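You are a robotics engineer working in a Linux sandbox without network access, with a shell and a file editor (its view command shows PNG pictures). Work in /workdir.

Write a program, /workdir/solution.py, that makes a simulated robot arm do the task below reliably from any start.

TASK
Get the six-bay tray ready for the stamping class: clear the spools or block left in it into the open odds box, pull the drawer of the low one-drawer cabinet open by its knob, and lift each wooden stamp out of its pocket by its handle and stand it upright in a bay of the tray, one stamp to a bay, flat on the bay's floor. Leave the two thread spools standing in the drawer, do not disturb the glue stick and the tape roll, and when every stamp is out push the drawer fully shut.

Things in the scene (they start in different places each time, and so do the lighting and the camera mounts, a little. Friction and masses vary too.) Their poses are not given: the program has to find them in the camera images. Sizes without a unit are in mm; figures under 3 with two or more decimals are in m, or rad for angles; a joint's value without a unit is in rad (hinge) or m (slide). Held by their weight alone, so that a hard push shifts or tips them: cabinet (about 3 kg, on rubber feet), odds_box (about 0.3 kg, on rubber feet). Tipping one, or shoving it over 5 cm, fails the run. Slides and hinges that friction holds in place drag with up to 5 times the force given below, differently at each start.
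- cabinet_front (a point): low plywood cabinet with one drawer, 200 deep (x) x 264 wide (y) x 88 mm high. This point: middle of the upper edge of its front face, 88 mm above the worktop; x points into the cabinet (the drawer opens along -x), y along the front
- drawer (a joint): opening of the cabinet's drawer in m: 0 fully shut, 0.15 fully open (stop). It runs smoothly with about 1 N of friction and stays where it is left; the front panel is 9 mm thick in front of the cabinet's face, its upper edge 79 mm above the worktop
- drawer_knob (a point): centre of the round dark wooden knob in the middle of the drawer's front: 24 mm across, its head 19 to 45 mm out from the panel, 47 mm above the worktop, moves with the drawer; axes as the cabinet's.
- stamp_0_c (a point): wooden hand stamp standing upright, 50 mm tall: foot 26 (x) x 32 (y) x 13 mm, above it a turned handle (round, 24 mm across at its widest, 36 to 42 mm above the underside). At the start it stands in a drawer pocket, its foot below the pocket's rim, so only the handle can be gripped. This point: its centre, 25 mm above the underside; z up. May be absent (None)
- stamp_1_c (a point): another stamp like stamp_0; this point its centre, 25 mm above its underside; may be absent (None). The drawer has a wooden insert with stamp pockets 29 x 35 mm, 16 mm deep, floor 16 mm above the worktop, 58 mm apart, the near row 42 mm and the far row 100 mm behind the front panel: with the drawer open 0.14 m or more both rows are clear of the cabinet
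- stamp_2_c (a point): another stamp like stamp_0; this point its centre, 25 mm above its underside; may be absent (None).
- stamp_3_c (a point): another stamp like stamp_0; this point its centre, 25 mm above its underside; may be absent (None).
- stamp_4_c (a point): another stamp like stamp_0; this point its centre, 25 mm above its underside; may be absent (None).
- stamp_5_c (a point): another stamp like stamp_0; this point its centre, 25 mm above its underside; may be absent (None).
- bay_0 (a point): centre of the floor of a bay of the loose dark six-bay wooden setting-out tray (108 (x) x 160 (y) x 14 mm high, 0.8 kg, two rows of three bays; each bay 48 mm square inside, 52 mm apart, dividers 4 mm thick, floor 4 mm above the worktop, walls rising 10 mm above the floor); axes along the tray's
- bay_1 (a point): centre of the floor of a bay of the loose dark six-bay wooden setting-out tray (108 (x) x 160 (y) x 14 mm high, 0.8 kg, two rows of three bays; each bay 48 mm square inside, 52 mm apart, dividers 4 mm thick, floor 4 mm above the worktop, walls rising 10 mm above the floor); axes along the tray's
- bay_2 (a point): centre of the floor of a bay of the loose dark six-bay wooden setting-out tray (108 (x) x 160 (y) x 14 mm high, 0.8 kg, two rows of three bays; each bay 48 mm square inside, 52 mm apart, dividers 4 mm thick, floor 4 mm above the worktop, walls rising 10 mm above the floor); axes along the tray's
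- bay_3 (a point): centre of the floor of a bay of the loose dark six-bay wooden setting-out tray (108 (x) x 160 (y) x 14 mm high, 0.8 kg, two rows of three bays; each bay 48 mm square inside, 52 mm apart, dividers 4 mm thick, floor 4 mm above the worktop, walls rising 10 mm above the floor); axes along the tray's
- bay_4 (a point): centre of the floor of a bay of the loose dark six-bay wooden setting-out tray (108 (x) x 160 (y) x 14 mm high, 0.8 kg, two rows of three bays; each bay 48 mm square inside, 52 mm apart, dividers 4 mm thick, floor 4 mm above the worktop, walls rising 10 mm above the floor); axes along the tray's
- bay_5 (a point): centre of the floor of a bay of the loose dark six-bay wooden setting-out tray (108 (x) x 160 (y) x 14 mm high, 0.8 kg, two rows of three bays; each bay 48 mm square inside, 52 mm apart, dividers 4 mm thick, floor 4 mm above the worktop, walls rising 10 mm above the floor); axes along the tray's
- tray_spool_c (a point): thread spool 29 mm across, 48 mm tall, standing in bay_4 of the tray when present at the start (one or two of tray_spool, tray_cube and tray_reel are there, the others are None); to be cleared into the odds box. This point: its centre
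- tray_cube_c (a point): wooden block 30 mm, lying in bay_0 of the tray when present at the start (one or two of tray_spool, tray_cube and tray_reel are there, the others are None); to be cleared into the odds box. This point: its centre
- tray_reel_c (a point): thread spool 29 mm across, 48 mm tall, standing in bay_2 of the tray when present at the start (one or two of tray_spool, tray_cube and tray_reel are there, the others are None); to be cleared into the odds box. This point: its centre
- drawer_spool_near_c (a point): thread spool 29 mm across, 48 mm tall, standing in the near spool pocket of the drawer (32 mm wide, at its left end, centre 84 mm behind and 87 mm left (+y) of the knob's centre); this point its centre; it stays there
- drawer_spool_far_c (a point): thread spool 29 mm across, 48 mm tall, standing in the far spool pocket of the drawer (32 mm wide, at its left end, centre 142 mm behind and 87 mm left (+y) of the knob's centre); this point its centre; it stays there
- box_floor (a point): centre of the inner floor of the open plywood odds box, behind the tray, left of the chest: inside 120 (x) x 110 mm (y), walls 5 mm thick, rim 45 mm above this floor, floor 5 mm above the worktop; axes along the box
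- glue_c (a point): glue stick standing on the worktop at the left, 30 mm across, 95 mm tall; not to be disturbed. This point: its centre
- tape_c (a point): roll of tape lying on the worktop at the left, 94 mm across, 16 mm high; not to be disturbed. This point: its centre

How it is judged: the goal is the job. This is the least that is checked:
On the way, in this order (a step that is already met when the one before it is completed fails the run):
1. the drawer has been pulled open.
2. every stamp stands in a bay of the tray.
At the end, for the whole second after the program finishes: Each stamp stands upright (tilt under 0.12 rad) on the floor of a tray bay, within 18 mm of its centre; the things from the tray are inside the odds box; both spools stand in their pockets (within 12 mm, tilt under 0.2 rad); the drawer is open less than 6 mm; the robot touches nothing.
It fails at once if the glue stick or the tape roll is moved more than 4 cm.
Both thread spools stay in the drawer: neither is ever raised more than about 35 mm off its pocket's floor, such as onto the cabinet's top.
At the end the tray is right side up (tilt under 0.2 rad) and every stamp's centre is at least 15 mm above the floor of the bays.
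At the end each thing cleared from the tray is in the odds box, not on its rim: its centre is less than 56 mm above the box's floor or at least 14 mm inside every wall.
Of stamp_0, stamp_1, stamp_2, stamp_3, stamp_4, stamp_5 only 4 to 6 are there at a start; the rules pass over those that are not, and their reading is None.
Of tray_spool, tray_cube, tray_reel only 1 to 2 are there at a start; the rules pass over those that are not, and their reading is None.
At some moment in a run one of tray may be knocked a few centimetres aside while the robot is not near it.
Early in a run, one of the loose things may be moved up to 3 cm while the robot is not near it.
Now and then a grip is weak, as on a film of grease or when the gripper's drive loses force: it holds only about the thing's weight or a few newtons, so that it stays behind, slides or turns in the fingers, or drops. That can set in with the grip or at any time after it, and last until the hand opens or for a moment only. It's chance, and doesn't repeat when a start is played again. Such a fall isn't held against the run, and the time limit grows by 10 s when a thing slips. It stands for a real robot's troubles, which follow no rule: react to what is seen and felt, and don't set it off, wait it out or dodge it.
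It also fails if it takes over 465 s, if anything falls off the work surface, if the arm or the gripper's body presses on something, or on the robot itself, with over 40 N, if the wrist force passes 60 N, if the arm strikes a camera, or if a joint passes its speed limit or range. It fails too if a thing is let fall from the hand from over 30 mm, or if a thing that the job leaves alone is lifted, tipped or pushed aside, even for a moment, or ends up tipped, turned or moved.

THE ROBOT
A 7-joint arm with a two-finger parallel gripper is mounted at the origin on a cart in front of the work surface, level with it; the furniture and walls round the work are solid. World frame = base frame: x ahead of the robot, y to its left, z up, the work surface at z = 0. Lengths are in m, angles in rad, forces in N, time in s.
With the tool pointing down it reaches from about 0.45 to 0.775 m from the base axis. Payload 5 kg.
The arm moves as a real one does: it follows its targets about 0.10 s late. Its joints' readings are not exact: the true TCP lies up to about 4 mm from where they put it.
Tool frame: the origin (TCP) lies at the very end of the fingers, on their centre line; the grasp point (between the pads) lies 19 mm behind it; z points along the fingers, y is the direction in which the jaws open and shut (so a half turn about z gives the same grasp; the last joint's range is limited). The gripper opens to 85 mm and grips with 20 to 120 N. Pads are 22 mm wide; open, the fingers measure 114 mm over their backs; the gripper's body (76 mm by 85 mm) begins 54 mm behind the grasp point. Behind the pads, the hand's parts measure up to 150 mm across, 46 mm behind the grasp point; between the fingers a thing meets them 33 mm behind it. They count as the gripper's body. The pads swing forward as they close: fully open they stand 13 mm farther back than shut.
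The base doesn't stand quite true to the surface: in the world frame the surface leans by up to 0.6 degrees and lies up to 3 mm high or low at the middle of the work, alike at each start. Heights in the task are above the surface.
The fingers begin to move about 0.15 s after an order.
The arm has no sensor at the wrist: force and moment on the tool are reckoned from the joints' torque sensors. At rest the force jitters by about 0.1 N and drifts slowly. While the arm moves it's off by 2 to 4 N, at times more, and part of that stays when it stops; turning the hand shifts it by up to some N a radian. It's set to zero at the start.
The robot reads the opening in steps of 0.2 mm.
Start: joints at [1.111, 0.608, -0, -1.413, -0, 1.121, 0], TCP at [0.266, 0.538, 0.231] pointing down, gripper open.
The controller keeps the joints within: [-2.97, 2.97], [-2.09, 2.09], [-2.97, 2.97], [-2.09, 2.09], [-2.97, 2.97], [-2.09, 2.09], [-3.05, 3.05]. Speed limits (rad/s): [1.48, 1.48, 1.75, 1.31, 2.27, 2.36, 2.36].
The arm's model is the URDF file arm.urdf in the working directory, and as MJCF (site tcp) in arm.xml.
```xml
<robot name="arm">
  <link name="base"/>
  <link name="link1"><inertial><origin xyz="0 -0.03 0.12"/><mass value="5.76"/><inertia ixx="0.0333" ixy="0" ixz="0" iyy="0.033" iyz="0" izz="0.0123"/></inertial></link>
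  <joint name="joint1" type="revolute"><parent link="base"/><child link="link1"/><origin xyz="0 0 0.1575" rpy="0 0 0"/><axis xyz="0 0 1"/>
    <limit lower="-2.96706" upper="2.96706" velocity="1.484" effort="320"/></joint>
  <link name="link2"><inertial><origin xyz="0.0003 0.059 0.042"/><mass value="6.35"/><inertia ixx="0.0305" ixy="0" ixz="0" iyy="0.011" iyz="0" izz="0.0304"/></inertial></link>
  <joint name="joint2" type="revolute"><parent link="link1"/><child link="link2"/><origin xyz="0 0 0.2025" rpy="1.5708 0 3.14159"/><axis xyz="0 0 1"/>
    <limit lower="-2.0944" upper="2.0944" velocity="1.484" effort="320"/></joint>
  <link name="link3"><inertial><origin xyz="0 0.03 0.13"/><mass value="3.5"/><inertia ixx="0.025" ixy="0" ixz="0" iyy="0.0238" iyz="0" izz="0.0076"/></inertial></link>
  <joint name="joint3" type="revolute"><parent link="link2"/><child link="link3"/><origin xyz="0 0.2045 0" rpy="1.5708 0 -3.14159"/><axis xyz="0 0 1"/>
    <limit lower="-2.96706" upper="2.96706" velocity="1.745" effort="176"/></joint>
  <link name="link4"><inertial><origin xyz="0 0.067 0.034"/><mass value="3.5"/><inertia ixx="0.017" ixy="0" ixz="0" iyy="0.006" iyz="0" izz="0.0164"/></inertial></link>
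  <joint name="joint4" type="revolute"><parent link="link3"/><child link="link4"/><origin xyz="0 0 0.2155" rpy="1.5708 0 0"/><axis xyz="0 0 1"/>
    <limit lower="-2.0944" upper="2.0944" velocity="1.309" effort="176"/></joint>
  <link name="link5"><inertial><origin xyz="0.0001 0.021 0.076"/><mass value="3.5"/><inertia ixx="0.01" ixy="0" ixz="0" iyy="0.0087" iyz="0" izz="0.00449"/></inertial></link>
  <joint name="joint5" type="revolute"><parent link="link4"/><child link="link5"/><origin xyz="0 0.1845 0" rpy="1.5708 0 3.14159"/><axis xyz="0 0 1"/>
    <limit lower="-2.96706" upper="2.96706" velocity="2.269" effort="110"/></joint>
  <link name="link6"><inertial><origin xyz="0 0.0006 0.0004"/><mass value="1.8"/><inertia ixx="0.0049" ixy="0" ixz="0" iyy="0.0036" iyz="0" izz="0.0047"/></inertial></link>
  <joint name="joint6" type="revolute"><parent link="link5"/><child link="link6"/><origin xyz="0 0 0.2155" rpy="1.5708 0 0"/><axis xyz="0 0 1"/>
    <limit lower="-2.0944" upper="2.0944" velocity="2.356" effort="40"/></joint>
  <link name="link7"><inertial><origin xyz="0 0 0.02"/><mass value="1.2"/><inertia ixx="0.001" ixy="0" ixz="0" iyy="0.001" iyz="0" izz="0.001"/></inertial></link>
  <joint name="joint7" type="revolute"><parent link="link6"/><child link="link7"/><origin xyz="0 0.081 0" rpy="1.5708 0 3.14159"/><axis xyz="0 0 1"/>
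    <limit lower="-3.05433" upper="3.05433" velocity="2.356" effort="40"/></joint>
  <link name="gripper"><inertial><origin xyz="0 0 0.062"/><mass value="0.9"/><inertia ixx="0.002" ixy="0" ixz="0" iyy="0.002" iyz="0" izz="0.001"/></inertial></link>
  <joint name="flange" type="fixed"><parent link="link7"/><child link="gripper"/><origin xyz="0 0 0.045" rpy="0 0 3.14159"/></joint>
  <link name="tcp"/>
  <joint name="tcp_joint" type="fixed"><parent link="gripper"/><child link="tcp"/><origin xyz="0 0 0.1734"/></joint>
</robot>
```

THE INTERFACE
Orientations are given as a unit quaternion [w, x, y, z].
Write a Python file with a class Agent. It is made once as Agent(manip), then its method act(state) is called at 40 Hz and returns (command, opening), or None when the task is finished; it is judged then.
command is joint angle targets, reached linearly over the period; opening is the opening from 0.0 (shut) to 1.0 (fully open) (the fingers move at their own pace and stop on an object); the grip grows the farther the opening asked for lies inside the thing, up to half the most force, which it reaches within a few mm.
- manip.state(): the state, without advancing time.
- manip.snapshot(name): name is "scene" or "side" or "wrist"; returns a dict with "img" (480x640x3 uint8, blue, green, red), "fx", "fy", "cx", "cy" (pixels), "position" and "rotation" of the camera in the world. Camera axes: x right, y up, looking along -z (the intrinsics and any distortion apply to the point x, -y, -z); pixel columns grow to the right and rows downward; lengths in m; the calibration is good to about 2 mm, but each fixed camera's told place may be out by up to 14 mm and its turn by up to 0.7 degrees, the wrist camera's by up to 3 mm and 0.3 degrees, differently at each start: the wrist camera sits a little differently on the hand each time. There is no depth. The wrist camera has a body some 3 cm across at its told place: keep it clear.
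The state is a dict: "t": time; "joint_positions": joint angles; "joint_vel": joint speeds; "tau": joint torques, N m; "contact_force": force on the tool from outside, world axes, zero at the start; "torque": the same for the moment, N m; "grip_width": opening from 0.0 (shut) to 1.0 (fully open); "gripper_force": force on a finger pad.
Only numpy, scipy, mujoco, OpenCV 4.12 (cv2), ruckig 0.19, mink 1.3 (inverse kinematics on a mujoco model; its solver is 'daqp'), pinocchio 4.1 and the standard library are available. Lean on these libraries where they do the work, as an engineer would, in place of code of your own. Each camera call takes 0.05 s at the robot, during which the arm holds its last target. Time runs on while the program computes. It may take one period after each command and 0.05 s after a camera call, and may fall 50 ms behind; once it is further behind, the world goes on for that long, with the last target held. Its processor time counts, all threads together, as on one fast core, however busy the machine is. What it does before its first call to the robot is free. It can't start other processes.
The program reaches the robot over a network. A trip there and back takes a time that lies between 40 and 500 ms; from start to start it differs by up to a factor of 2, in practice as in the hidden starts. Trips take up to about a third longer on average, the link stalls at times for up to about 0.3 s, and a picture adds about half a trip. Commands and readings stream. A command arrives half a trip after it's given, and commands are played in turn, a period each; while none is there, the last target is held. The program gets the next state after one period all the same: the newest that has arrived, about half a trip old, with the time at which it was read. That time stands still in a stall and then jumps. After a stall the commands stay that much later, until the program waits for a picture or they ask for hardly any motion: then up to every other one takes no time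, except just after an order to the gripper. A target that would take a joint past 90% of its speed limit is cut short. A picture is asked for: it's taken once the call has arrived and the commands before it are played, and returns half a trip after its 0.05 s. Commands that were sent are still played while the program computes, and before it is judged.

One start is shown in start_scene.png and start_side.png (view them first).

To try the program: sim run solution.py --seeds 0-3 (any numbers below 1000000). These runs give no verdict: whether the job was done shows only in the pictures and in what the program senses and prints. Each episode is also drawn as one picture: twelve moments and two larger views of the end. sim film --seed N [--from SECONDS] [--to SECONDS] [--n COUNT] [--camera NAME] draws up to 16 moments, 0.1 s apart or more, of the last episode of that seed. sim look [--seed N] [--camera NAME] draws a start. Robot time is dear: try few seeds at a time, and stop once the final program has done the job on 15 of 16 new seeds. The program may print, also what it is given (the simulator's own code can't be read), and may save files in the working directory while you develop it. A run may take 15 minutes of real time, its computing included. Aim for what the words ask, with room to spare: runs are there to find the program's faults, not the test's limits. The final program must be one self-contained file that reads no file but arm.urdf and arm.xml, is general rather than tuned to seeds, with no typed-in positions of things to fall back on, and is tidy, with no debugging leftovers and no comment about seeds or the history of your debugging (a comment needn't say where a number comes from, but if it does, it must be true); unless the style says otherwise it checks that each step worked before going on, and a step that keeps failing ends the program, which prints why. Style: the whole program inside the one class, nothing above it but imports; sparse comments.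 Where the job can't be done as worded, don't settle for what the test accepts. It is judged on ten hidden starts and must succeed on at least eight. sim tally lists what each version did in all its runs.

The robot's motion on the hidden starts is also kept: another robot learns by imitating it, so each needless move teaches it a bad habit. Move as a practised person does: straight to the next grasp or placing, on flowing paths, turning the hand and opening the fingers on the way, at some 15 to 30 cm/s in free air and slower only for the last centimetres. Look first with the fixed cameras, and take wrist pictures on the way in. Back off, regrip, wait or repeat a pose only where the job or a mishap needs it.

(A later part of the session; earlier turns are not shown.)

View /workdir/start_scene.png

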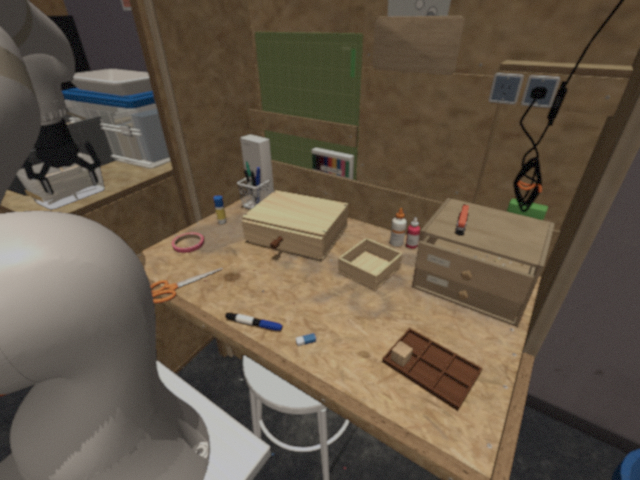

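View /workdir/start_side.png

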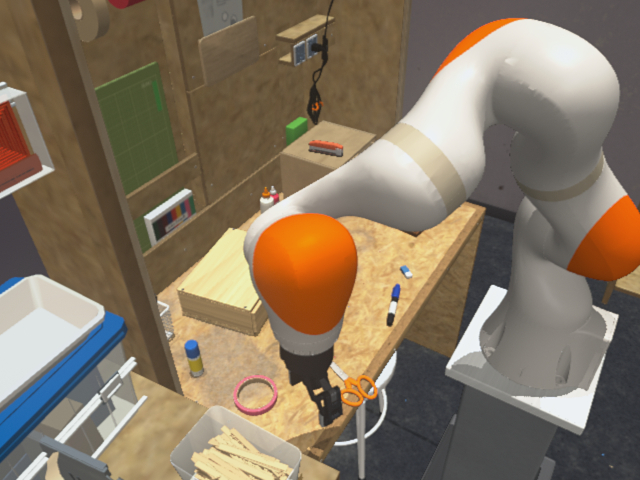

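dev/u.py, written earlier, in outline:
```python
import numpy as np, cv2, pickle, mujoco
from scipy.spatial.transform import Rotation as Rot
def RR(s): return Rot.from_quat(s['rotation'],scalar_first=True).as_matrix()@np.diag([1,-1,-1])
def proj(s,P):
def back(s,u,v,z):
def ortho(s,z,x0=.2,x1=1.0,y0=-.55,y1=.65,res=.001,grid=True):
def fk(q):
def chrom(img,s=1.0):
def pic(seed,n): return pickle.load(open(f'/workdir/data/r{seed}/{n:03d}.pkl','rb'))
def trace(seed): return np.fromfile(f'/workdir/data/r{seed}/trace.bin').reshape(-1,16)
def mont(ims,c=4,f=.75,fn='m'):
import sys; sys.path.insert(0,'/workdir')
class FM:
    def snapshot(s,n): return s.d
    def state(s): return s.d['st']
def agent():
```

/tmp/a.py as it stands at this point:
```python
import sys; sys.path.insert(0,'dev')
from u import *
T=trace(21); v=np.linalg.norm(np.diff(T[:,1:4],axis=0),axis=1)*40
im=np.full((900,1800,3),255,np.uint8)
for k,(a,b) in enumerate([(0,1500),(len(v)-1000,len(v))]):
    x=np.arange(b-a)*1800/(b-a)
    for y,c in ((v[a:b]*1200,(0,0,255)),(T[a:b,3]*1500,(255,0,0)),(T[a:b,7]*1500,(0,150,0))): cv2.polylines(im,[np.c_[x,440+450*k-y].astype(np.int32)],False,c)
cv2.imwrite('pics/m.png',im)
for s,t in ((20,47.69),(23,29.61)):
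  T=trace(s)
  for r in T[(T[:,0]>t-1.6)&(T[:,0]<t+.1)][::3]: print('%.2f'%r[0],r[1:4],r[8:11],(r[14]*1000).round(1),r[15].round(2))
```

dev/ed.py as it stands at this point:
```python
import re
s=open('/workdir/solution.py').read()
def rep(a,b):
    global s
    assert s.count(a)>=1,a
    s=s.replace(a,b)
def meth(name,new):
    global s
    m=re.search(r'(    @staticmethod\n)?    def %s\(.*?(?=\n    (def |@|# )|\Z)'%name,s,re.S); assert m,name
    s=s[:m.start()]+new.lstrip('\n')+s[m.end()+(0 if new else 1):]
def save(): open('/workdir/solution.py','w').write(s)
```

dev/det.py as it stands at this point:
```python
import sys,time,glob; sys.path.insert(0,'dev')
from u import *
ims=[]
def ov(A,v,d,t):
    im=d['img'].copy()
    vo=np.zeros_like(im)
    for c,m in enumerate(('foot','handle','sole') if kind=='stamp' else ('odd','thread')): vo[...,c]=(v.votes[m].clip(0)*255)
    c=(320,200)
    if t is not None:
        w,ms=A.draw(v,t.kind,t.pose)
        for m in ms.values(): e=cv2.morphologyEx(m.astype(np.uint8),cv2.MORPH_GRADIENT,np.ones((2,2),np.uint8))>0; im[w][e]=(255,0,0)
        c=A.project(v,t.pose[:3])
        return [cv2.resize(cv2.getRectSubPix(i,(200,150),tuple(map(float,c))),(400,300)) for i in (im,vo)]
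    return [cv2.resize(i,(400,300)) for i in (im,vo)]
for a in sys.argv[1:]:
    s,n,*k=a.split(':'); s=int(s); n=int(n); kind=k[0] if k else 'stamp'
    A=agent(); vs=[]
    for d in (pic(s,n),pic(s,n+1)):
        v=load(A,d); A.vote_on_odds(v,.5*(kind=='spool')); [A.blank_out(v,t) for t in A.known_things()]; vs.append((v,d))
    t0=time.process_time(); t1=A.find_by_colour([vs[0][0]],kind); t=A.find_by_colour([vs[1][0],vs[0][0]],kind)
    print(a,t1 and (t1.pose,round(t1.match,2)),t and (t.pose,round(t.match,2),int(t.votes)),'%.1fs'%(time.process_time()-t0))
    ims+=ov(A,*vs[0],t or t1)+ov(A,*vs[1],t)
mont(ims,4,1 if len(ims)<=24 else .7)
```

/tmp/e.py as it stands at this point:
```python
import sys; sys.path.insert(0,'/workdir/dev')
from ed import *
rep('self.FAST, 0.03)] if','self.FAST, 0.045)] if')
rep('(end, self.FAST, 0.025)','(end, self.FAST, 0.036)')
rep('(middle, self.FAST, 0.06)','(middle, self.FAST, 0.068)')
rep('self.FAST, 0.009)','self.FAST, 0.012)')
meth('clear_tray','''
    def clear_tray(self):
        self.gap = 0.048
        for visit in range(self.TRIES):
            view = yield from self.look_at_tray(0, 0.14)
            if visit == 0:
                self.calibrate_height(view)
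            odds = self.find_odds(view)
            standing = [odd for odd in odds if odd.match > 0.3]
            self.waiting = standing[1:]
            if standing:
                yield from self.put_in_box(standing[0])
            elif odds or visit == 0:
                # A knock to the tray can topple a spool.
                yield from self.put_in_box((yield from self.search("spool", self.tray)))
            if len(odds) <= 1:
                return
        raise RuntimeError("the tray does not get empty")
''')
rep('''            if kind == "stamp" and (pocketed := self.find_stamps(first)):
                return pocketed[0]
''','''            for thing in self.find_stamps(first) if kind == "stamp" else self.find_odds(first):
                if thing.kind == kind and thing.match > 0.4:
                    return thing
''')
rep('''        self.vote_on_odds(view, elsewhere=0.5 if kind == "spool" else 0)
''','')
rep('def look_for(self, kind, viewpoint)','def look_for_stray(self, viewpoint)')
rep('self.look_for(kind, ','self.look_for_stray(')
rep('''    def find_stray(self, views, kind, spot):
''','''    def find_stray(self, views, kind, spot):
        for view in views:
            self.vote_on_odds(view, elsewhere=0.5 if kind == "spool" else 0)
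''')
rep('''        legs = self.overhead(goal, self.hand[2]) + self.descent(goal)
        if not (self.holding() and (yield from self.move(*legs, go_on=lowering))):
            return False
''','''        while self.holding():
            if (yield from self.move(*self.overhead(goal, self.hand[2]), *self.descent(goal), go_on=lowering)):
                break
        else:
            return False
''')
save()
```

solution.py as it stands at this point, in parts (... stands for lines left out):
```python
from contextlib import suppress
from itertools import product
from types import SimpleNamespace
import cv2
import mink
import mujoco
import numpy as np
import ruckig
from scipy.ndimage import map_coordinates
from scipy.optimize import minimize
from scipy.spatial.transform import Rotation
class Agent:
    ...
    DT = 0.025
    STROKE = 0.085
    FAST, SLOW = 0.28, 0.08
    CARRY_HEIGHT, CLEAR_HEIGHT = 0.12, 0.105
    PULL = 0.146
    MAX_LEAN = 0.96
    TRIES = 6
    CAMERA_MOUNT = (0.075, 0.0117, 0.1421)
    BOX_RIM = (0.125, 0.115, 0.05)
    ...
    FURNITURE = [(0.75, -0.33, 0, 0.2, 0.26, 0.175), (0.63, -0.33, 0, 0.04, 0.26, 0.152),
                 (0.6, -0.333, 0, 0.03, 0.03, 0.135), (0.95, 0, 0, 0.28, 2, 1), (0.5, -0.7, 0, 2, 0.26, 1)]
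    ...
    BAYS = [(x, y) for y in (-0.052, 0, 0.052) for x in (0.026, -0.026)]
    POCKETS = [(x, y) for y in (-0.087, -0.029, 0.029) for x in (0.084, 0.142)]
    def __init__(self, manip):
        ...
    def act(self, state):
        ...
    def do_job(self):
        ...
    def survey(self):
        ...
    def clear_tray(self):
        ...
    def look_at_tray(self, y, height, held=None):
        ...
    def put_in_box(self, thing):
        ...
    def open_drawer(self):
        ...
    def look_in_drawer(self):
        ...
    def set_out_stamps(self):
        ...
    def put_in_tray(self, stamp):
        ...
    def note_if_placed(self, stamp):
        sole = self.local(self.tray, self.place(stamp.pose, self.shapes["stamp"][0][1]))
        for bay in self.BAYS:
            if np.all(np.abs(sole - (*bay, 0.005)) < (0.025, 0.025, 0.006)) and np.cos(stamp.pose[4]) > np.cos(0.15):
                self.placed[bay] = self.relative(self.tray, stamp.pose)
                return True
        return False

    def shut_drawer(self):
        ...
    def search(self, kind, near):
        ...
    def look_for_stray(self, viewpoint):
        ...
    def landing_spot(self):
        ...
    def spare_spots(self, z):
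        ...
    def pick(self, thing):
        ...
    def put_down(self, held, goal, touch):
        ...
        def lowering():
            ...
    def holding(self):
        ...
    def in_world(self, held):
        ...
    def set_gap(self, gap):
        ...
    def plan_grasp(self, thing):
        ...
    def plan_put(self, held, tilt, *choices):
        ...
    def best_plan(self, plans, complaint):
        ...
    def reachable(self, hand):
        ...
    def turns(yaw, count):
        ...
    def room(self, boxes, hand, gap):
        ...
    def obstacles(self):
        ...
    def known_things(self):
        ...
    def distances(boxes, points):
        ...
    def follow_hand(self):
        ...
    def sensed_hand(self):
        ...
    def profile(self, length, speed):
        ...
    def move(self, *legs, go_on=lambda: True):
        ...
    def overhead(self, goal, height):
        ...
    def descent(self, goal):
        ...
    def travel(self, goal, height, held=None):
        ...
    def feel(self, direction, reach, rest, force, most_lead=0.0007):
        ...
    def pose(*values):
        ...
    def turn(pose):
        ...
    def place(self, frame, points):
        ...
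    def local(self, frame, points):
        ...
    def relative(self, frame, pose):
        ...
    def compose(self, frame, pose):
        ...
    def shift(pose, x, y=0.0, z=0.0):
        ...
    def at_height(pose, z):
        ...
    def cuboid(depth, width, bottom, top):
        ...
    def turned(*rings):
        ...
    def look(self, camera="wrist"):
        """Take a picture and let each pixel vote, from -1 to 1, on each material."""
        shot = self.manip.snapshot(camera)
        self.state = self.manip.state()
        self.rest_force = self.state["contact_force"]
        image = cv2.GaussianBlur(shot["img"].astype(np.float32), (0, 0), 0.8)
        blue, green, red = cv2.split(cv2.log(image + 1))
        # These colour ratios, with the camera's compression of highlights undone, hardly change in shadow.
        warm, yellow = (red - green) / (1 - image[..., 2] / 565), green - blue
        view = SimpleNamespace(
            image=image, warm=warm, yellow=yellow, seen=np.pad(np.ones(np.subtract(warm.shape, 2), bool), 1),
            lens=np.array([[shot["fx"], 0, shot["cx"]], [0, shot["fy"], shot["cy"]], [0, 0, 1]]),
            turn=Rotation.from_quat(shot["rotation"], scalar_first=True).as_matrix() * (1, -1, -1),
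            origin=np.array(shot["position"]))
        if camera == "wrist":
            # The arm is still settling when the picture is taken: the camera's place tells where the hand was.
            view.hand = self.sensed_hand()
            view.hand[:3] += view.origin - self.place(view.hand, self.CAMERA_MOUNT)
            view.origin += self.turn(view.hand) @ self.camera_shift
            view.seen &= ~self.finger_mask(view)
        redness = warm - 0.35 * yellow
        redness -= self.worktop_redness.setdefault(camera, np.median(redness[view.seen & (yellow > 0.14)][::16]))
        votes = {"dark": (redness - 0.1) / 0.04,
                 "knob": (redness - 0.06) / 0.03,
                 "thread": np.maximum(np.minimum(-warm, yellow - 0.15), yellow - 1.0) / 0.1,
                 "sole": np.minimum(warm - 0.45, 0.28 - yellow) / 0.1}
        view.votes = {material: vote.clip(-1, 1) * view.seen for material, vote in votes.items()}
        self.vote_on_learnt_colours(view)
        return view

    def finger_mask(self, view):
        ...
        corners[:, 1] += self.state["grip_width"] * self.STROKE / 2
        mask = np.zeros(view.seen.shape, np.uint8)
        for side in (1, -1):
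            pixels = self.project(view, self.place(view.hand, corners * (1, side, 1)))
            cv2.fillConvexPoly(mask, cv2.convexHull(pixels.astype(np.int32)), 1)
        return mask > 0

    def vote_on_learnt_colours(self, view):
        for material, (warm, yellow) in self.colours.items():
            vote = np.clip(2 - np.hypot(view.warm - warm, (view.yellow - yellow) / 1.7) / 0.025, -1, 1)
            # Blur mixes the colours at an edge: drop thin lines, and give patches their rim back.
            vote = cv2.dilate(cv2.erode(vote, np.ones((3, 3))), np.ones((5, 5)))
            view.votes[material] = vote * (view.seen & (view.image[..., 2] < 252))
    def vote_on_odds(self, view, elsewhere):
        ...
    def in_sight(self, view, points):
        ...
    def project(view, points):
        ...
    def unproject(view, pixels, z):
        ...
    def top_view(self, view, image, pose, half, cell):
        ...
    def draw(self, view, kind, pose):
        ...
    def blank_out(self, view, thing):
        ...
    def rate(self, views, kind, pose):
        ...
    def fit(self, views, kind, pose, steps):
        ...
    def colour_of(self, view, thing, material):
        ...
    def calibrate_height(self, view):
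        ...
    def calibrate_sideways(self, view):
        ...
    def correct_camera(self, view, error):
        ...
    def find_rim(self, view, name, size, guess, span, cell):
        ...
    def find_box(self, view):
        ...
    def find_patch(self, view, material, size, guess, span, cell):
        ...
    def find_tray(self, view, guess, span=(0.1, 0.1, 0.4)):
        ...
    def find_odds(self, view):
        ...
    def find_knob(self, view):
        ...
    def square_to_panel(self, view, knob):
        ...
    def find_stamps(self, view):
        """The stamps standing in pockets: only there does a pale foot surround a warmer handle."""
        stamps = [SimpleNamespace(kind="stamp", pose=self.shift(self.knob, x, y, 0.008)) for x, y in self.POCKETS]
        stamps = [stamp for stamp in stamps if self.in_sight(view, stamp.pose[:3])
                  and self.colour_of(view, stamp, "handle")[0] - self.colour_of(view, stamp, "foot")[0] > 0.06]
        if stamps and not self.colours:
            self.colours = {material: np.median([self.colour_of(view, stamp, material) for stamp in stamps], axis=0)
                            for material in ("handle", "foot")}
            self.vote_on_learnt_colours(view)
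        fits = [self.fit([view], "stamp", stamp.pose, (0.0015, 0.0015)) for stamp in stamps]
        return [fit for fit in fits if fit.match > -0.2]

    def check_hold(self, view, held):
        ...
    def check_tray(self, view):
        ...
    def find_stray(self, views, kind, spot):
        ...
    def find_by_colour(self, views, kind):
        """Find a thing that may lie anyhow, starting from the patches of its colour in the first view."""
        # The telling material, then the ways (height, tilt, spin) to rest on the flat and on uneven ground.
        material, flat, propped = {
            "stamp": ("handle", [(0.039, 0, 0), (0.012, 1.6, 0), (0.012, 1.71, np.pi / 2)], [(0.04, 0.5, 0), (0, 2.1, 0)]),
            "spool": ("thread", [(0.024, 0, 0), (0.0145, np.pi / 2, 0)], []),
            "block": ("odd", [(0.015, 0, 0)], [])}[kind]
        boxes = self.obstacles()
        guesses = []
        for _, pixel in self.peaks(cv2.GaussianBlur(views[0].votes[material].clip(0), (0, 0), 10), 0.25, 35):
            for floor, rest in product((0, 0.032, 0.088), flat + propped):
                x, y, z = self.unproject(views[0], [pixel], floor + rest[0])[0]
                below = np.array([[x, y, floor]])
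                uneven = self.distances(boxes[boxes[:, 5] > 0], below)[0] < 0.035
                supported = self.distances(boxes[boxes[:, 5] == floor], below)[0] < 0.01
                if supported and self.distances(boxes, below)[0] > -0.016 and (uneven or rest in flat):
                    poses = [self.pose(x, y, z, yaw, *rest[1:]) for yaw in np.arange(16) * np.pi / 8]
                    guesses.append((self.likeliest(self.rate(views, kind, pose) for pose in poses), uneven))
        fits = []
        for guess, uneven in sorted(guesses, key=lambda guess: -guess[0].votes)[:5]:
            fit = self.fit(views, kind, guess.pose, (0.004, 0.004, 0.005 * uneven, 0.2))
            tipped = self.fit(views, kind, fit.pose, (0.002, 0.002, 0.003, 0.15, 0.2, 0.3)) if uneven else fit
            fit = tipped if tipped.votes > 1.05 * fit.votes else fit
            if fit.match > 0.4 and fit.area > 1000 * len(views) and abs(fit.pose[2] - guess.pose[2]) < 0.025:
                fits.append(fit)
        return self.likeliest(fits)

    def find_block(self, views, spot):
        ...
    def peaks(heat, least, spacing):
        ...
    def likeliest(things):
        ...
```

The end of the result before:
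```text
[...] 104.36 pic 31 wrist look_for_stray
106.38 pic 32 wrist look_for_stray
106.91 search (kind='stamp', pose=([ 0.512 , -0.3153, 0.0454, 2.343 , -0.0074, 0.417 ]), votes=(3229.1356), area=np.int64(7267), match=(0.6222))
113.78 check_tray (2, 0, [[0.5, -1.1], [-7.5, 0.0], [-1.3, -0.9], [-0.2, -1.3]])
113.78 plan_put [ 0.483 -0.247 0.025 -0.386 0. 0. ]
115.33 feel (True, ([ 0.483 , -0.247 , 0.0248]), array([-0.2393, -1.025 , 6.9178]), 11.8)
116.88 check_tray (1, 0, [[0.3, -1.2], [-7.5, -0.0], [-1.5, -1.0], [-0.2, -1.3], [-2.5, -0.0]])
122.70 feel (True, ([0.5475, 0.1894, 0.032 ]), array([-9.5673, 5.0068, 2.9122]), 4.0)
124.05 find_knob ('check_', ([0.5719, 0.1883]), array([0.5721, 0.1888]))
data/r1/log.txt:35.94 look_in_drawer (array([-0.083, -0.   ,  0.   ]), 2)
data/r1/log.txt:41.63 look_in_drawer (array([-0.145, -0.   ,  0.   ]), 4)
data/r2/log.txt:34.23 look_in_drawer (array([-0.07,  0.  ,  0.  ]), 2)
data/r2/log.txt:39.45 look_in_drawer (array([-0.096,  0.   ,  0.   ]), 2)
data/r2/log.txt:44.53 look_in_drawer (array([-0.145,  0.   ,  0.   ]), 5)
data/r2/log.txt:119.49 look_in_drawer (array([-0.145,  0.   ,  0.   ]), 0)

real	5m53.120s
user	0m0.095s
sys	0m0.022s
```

```bash
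cd /workdir; cat > /tmp/a.py <<'E'
import sys,glob; sys.path.insert(0,'dev')
from u import *
from types import SimpleNamespace as NS
ims=[]
for s in (1,2,14,15,20,21,22,23):
  for n in range(min(16,len(glob.glob(f'data/r{s}/*.pkl')))):
    d=pic(s,n); A=agent(); v=load(A,d)
    if d['by']=='look_in_drawer': th=[NS(kind='stamp',pose=A.shift(A.knob,x,y,.008)) for x,y in A.POCKETS]
    elif A.placed: th=A.known_things()[-len(A.placed):]
    else: continue
    if s>2 and n%3: continue
    print(s,n,d['by'][5:],np.round(list(A.colours.values()),2).ravel(),'|',*[np.r_[A.colour_of(v,t,'handle'),A.colour_of(v,t,'foot')].round(2) for t in th[:4]])
    if (s,n) in((1,8),(1,10),(1,12),(1,13),(2,8),(2,15)):
        ims.append(d['img'])
        if A.colours: ims.append((np.dstack([v.votes[m].clip(0) for m in ('foot','handle','sole')])*255).astype(np.uint8))
mont(ims,4,.7)
E
python /tmp/a.py
```

View /workdir/pics/m.png

```text
1 8 in_drawer [] | [0.3  0.46 0.3  0.5 ] [0.38 0.53 0.37 0.53] [0.34 0.49 0.29 0.51] [0.42 0.56 0.37 0.47]
1 10 in_drawer [0.41 0.56 0.29 0.36] | [0.53 0.66 0.37 0.53] [0.41 0.56 0.32 0.38] [0.41 0.56 0.28 0.36] [0.37 0.52 0.38 0.54]
1 12 at_tray [0.41 0.56 0.29 0.36] | [0.4  0.54 0.27 0.35]
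1 13 for_stray [0.41 0.56 0.29 0.36] | [0.4  0.54 0.26 0.33]
1 14 for_stray [0.41 0.56 0.29 0.36] | [0.39 0.54 0.25 0.34]
1 15 for_stray [0.41 0.56 0.29 0.36] | [0.4  0.54 0.27 0.35]
2 8 in_drawer [] | [0.28 0.46 0.28 0.43] [0.56 0.81 0.55 0.81] [0.27 0.43 0.27 0.43] [0.55 0.82 0.37 0.53]
2 10 in_drawer [0.37 0.53 0.22 0.33] | [0.25 0.45 0.55 0.79] [0.33 0.48 0.5  0.71] [0.24 0.45 0.55 0.8 ] [0.36 0.51 0.46 0.66]
2 12 in_drawer [0.37 0.53 0.22 0.33] | [0.46 0.65 0.34 0.51] [0.36 0.5  0.2  0.27] [0.36 0.5  0.21 0.3 ] [0.36 0.5  0.22 0.31]
2 14 at_tray [0.37 0.53 0.22 0.33] | [0.66 0.61 0.65 0.6 ]
2 15 at_tray [0.37 0.53 0.22 0.33] | [0.34 0.46 0.6  0.54]
14 6 in_drawer [0.3 0.4] | [0.39 0.49 0.28 0.33] [0.39 0.5  0.25 0.32] [0.38 0.5  0.25 0.32] [0.34 0.49 0.34 0.49]
15 6 at_tray [0.26 0.33 0.37 0.51 0.23 0.31] | [0.28 0.42 0.26 0.4 ]
15 9 at_tray [0.26 0.33 0.37 0.51 0.23 0.31] | [0.36 0.5  0.22 0.31] [0.36 0.5  0.22 0.31] [0.37 0.51 0.21 0.27]
15 12 drawer [0.26 0.33 0.37 0.51 0.23 0.31] | [nan nan nan nan] [nan nan nan nan] [nan nan nan nan] [nan nan nan nan]
20 6 in_drawer [] | [0.34 0.46 0.2  0.29] [0.34 0.46 0.2  0.29] [0.34 0.46 0.22 0.3 ] [0.34 0.46 0.24 0.32]
20 9 for [0.34 0.46 0.21 0.29] | [nan nan nan nan] [nan nan nan nan]
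20 12 at_tray [0.34 0.46 0.21 0.29] | [0.33 0.46 0.19 0.28] [0.33 0.46 0.19 0.28] [0.34 0.46 0.19 0.28] [0.33 0.46 0.19 0.28]
20 15 drawer [0.34 0.46 0.21 0.29] | [nan nan nan nan] [nan nan nan nan] [nan nan nan nan] [nan nan nan nan]
21 6 in_drawer [] | [0.35 0.47 0.2  0.28] [0.35 0.47 0.21 0.29] [0.35 0.48 0.2  0.28] [0.35 0.47 0.23 0.3 ]
21 9 at_tray [0.35 0.47 0.2  0.28] | [0.35 0.48 0.2  0.28] [0.35 0.47 0.2  0.28]
21 12 at_tray [0.35 0.47 0.2  0.28] | [0.35 0.48 0.2  0.28] [0.35 0.48 0.2  0.28] [0.35 0.48 0.2  0.28] [0.35 0.48 0.2  0.28]
21 15 drawer [0.35 0.47 0.2  0.28] | [nan nan nan nan] [nan nan nan nan] [nan nan nan nan] [nan nan nan nan]
22 6 at_tray [0.37 0.53 0.22 0.32] | [0.38 0.53 0.22 0.31]
22 9 at_tray [0.37 0.53 0.22 0.32] | [0.38 0.54 0.22 0.33] [0.38 0.54 0.22 0.33] [0.38 0.54 0.22 0.33] [0.38 0.54 0.22 0.33]
22 12 in_drawer [0.37 0.53 0.22 0.32] | [0.4  0.55 0.32 0.48] [0.32 0.47 0.31 0.47] [0.32 0.49 0.32 0.49] [0.07 0.37 0.2  0.41]
23 6 for [0.39 0.55 0.24 0.35] | [nan nan nan nan]
23 9 at_tray [0.39 0.55 0.24 0.35] | [0.39 0.54 0.25 0.33] [0.56 0.56 0.39 0.54]
23 12 in_drawer [0.39 0.55 0.24 0.35] | [0.43 0.67 0.34 0.58] [0.33 0.57 0.34 0.58] [0.34 0.58 0.34 0.58] [0.33 0.57 0.33 0.57]
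```

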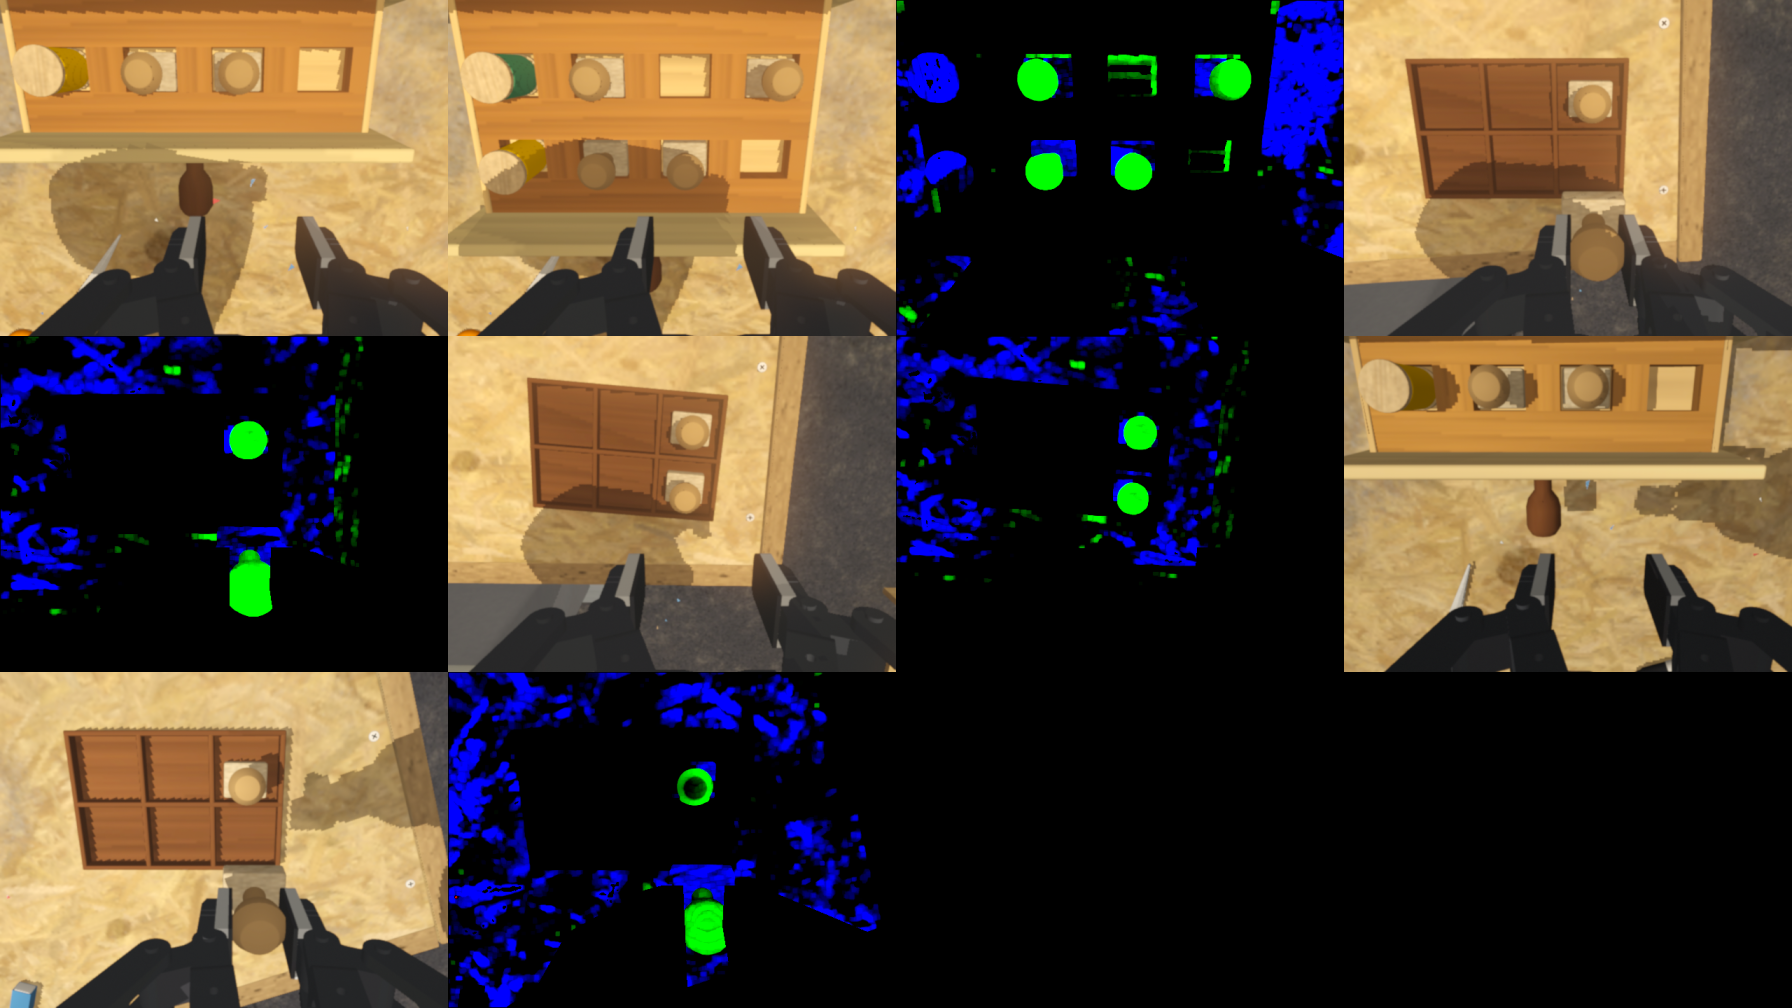

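```bash
cd /workdir; cat > /tmp/e.py <<'E'
import sys; sys.path.insert(0,'/workdir/dev')
from ed import *
meth('vote_on_learnt_colours','''
    def vote_on_stamps(self, view):
        """Against the tray and the drawer's insert, rough colours will do; against the worktop they must be close."""
        dark = cv2.erode((view.votes["dark"] > 0.5).astype(np.uint8), np.ones((3, 3)))
        on_dark = cv2.morphologyEx(dark, cv2.MORPH_CLOSE, np.ones((91, 91))) > 0
        (foot, _), (handle, _) = self.colours["foot"], self.colours["handle"]
        warmth = (view.warm - foot) / (handle - foot)
        rough = {"foot": 0.45 - warmth, "handle": np.minimum(warmth - 0.45, 1.65 - warmth)}
        for material, (warm, yellow) in self.colours.items():
            difference = np.hypot(view.warm - warm, (view.yellow - yellow) / 1.7)
            difference[(warmth < 0) & (material == "foot")] /= 2
            vote = np.where(on_dark & (view.votes["thread"] < 0), rough[material] / 0.2, 2 - difference / 0.025)
            # Blur mixes the colours at an edge: drop thin lines, and give patches their rim back.
            vote = cv2.dilate(cv2.erode(vote.clip(-1, 1), np.ones((3, 3))), np.ones((3, 3)))
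            vote = np.where(on_dark, vote, cv2.dilate(vote, np.ones((3, 3))))
            view.votes[material] = vote * (view.seen & (view.image[..., 2] < 252))
''')
rep('''        self.vote_on_learnt_colours(view)
        return view''','''        if self.colours:
            self.vote_on_stamps(view)
        return view''')
rep('vote_on_learnt_colours','vote_on_stamps')
rep('if fit.match > -0.2]','if fit.match > 0.2]')
rep('fit.match > 0.4 and fit.area','fit.match > 0.3 and fit.area')
rep('(0.025, 0.025, 0.006)','(0.027, 0.027, 0.006)')
save()
E
python /tmp/e.py; cat > dev/margins.py <<'E'
import sys,time,glob; sys.path.insert(0,'dev')
from u import *
from types import SimpleNamespace as NS
for s in map(int,sys.argv[1:]):
    o={'pocket':[],'bay':[],'held':[],'stray':[]}
    for n in range(len(glob.glob(f'data/r{s}/*.pkl'))):
        A=agent(); d=pic(s,n); d['attrs']['colours'].pop('odd',None); v=load(A,d); by=d['by']; ms=[]
        f=A.fit
        def fit(*a):
            r=f(*a)
            if r.kind=='stamp': ms.append(round(float(r.match),2))
            return r
        A.fit=fit
        if by=='look_in_drawer': A.find_stamps(v); o['pocket']+=ms+['|']
        elif by=='look_at_tray' and A.colours:
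            if d['st']['gripper_force']>1: h=NS(pose=A.pose(0,0,.018)); A.check_hold(v,h); o['held'].append(round(h.pose[2]*1000)); ms.clear()
            A.tray=A.find_tray(v,A.tray); A.strays=[]; A.check_tray(v); o['bay']+=ms; o['stray']+=[n]*len(A.strays)
    print(s,'pockets',*o['pocket'],' bays min',sorted(o['bay'])[:3],'held',o['held'],'strays',o['stray'])
E
python dev/margins.py 1 2 7 8 15 16 17 19 20 21 22 23;  python dev/det.py 7:7 7:11 7:13 7:16 7:21 8:10 8:12 8:15 19:11 1:13 2:16 14:12
```

View /workdir/pics/m.png

```text
1 pockets 0.64 | -0.91 0.49 0.76 0.72 0.75 |  bays min [0.71] held [18, 18] strays []
2 pockets -0.36 -0.52 | | -1.0 0.73 0.64 0.65 0.62 0.82 | -1.0 |  bays min [0.63, 0.7, 0.74] held [18, 18, 18, 18, 18, 18] strays []
7 pockets 0.52 0.58 0.57 0.52 0.7 | |  bays min [0.54, 0.57, 0.6] held [18, 18, 8, 18, -5, 18] strays []
8 pockets 0.51 0.66 0.75 -0.88 0.77 | -1.0 -0.87 |  bays min [0.56, 0.56, 0.79] held [18, 5, 9, 18] strays []
15 pockets -0.78 0.74 0.61 0.72 0.7 | -0.78 |  bays min [0.64, 0.65, 0.78] held [18, 18, 18, 18, 18] strays []
16 pockets 0.39 0.52 0.45 0.67 | -0.99 |  bays min [0.6, 0.63, 0.76] held [18, 18, 18, 18] strays []
17 pockets 0.52 0.65 0.68 0.6 | |  bays min [0.59, 0.59, 0.73] held [18, 18, 18, 18, 18] strays []
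19 pockets 0.49 0.64 0.56 0.46 | |  bays min [0.62, 0.66, 0.82] held [18, 10, 18, 18] strays []
20 pockets 0.53 0.75 0.63 0.57 0.52 | -1.0 |  bays min [0.79, 0.8, 0.81] held [18, 18, 18, 18, 18] strays []
21 pockets 0.49 0.69 0.6 0.6 0.55 0.78 | |  bays min [0.59, 0.6, 0.64] held [18, 18, 18, 18, 18, 18] strays []
22 pockets 0.5 0.7 0.62 0.71 0.54 0.77 | -0.98 |  bays min [0.59, 0.61, 0.62] held [18, 18, 18, 18, 18, 18] strays []
23 pockets 0.49 0.61 0.56 0.76 | -1.0 |  bays min [0.64, 0.66, 0.68] held [18, 18, 18, 18, 18] strays []
7:7 (array([ 0.4617, -0.1489,  0.0453,  0.0773,  0.    ,  0.    ]), np.float64(0.73)) (array([ 0.4611, -0.1485,  0.0412,  0.0736,  0.    ,  0.    ]), np.float64(0.85), 4715) 2.1s
7:11 (array([0.4724, 0.1024, 0.0104, 1.7666, 1.71  , 1.5708]), np.float64(0.94)) (array([0.4705, 0.1022, 0.0113, 1.8016, 1.71  , 1.5708]), np.float64(0.69), 3997) 2.3s
7:13 (array([ 0.4603, -0.0347,  0.012 ,  4.7239,  1.71  ,  1.5708]), np.float64(0.93)) (array([ 0.4601, -0.0347,  0.012 ,  4.7011,  1.71  ,  1.5708]), np.float64(0.95), 5469) 1.3s
7:16 (array([0.5291, 0.0647, 0.039 , 0.0638, 0.    , 0.    ]), np.float64(0.77)) (array([0.5283, 0.0646, 0.039 , 0.056 , 0.    , 0.    ]), np.float64(0.84), 4679) 2.1s
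7:21 (array([0.5636, 0.284 , 0.043 , 0.5692, 1.4779, 1.3667]), np.float64(0.78)) (array([0.5628, 0.2842, 0.0413, 0.5744, 1.4268, 2.2989]), np.float64(0.77), 6214) 3.0s
8:10 (array([ 0.4621, -0.2104,  0.0097,  2.9145,  1.8821, -0.0494]), np.float64(0.73)) (array([ 0.4618, -0.2119,  0.0158,  2.9196,  1.8691, -0.015 ]), np.float64(0.69), 6174) 2.2s
8:12 (array([ 0.4921, -0.0608,  0.012 ,  4.6657,  1.6   ,  0.    ]), np.float64(0.91)) (array([ 0.4929, -0.0606,  0.012 ,  4.6502,  1.6   ,  0.    ]), np.float64(0.89), 5046) 1.2s
8:15 (array([0.5915, 0.1951, 0.074 , 0.7152, 0.    , 0.    ]), np.float64(0.51)) (array([0.6003, 0.2191, 0.0466, 0.7249, 1.2983, 0.9686]), np.float64(0.67), 4264) 3.0s
Traceback (most recent call last):
  File "/workdir/dev/det.py", line 19, in <module>
    v=load(A,d); A.vote_on_odds(v,.5*(kind=='spool')); [A.blank_out(v,t) for t in A.known_things()]; vs.append((v,d))
  File "/workdir/dev/u.py", line 45, in load
    return A.look(d.get('name','wrist'))
           ~~~~~~^^^^^^^^^^^^^^^^^^^^^^^
  File "/workdir/solution.py", line 610, in look
    self.vote_on_stamps(view)
    ~~~~~~~~~~~~~~~~~~~^^^^^^
  File "/workdir/solution.py", line 633, in vote_on_stamps
    vote = np.where(on_dark & (view.votes["thread"] < 0), rough[material] / 0.2, 2 - difference / 0.025)
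                                                          ~~~~~^^^^^^^^^^
KeyError: 'odd'
```

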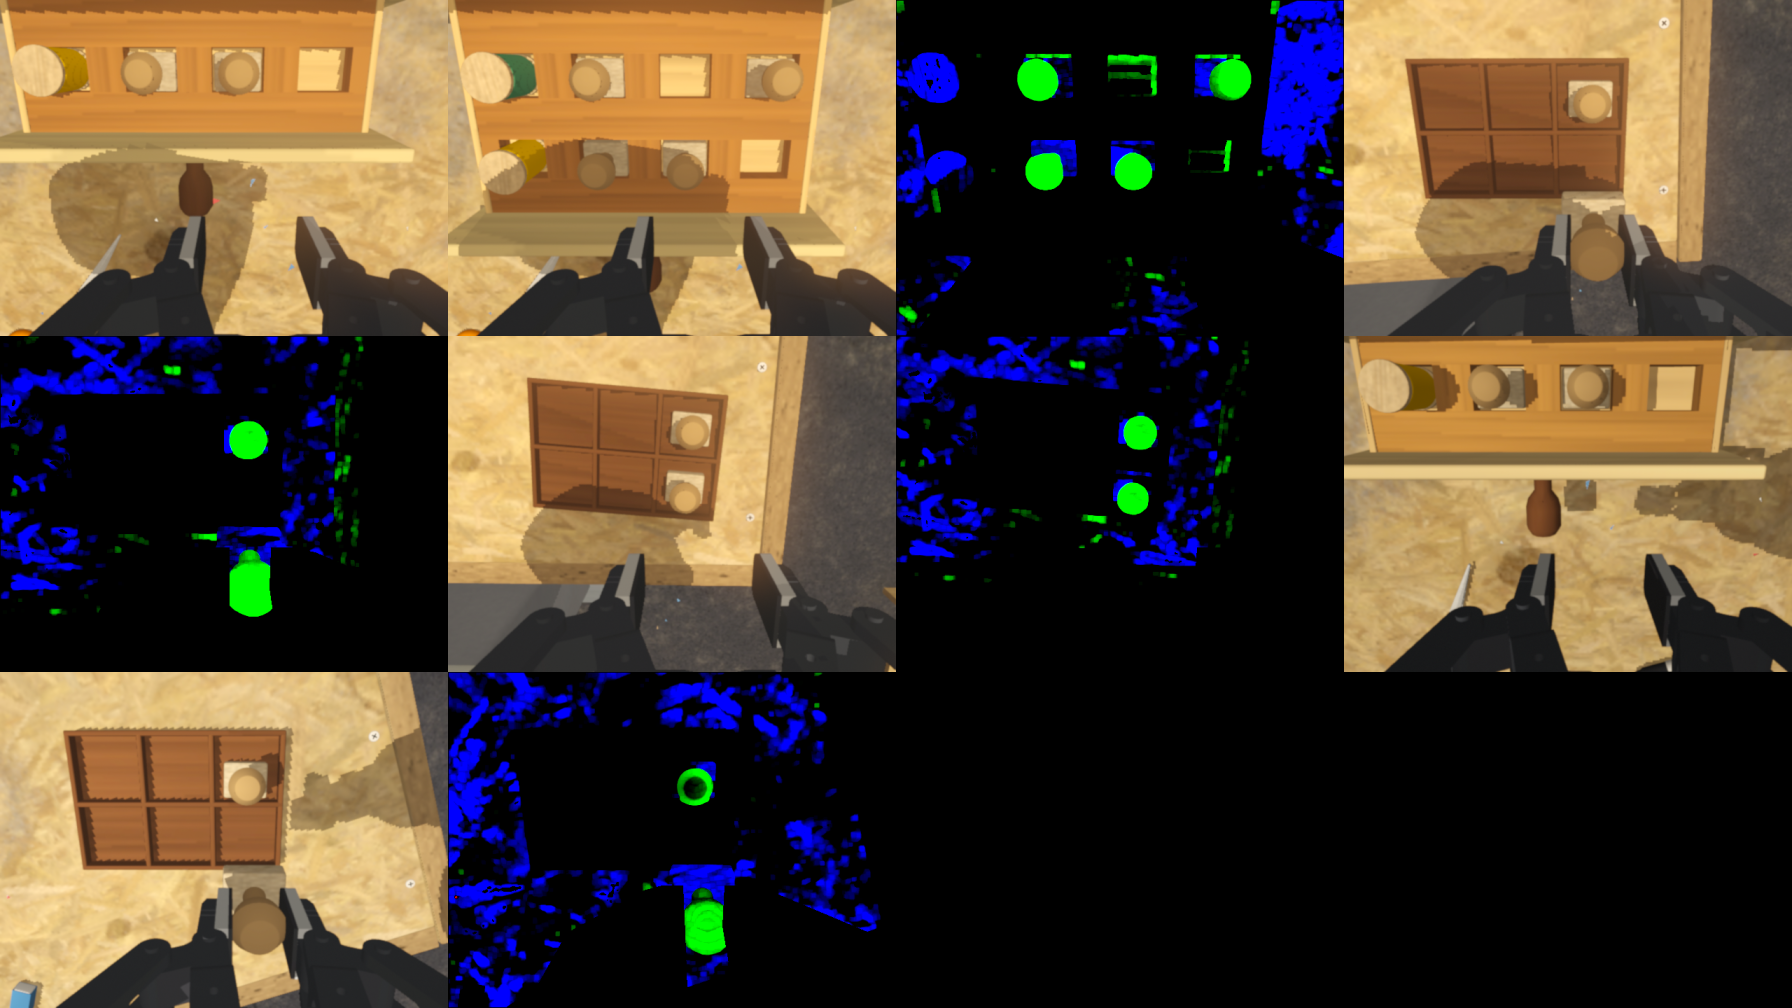

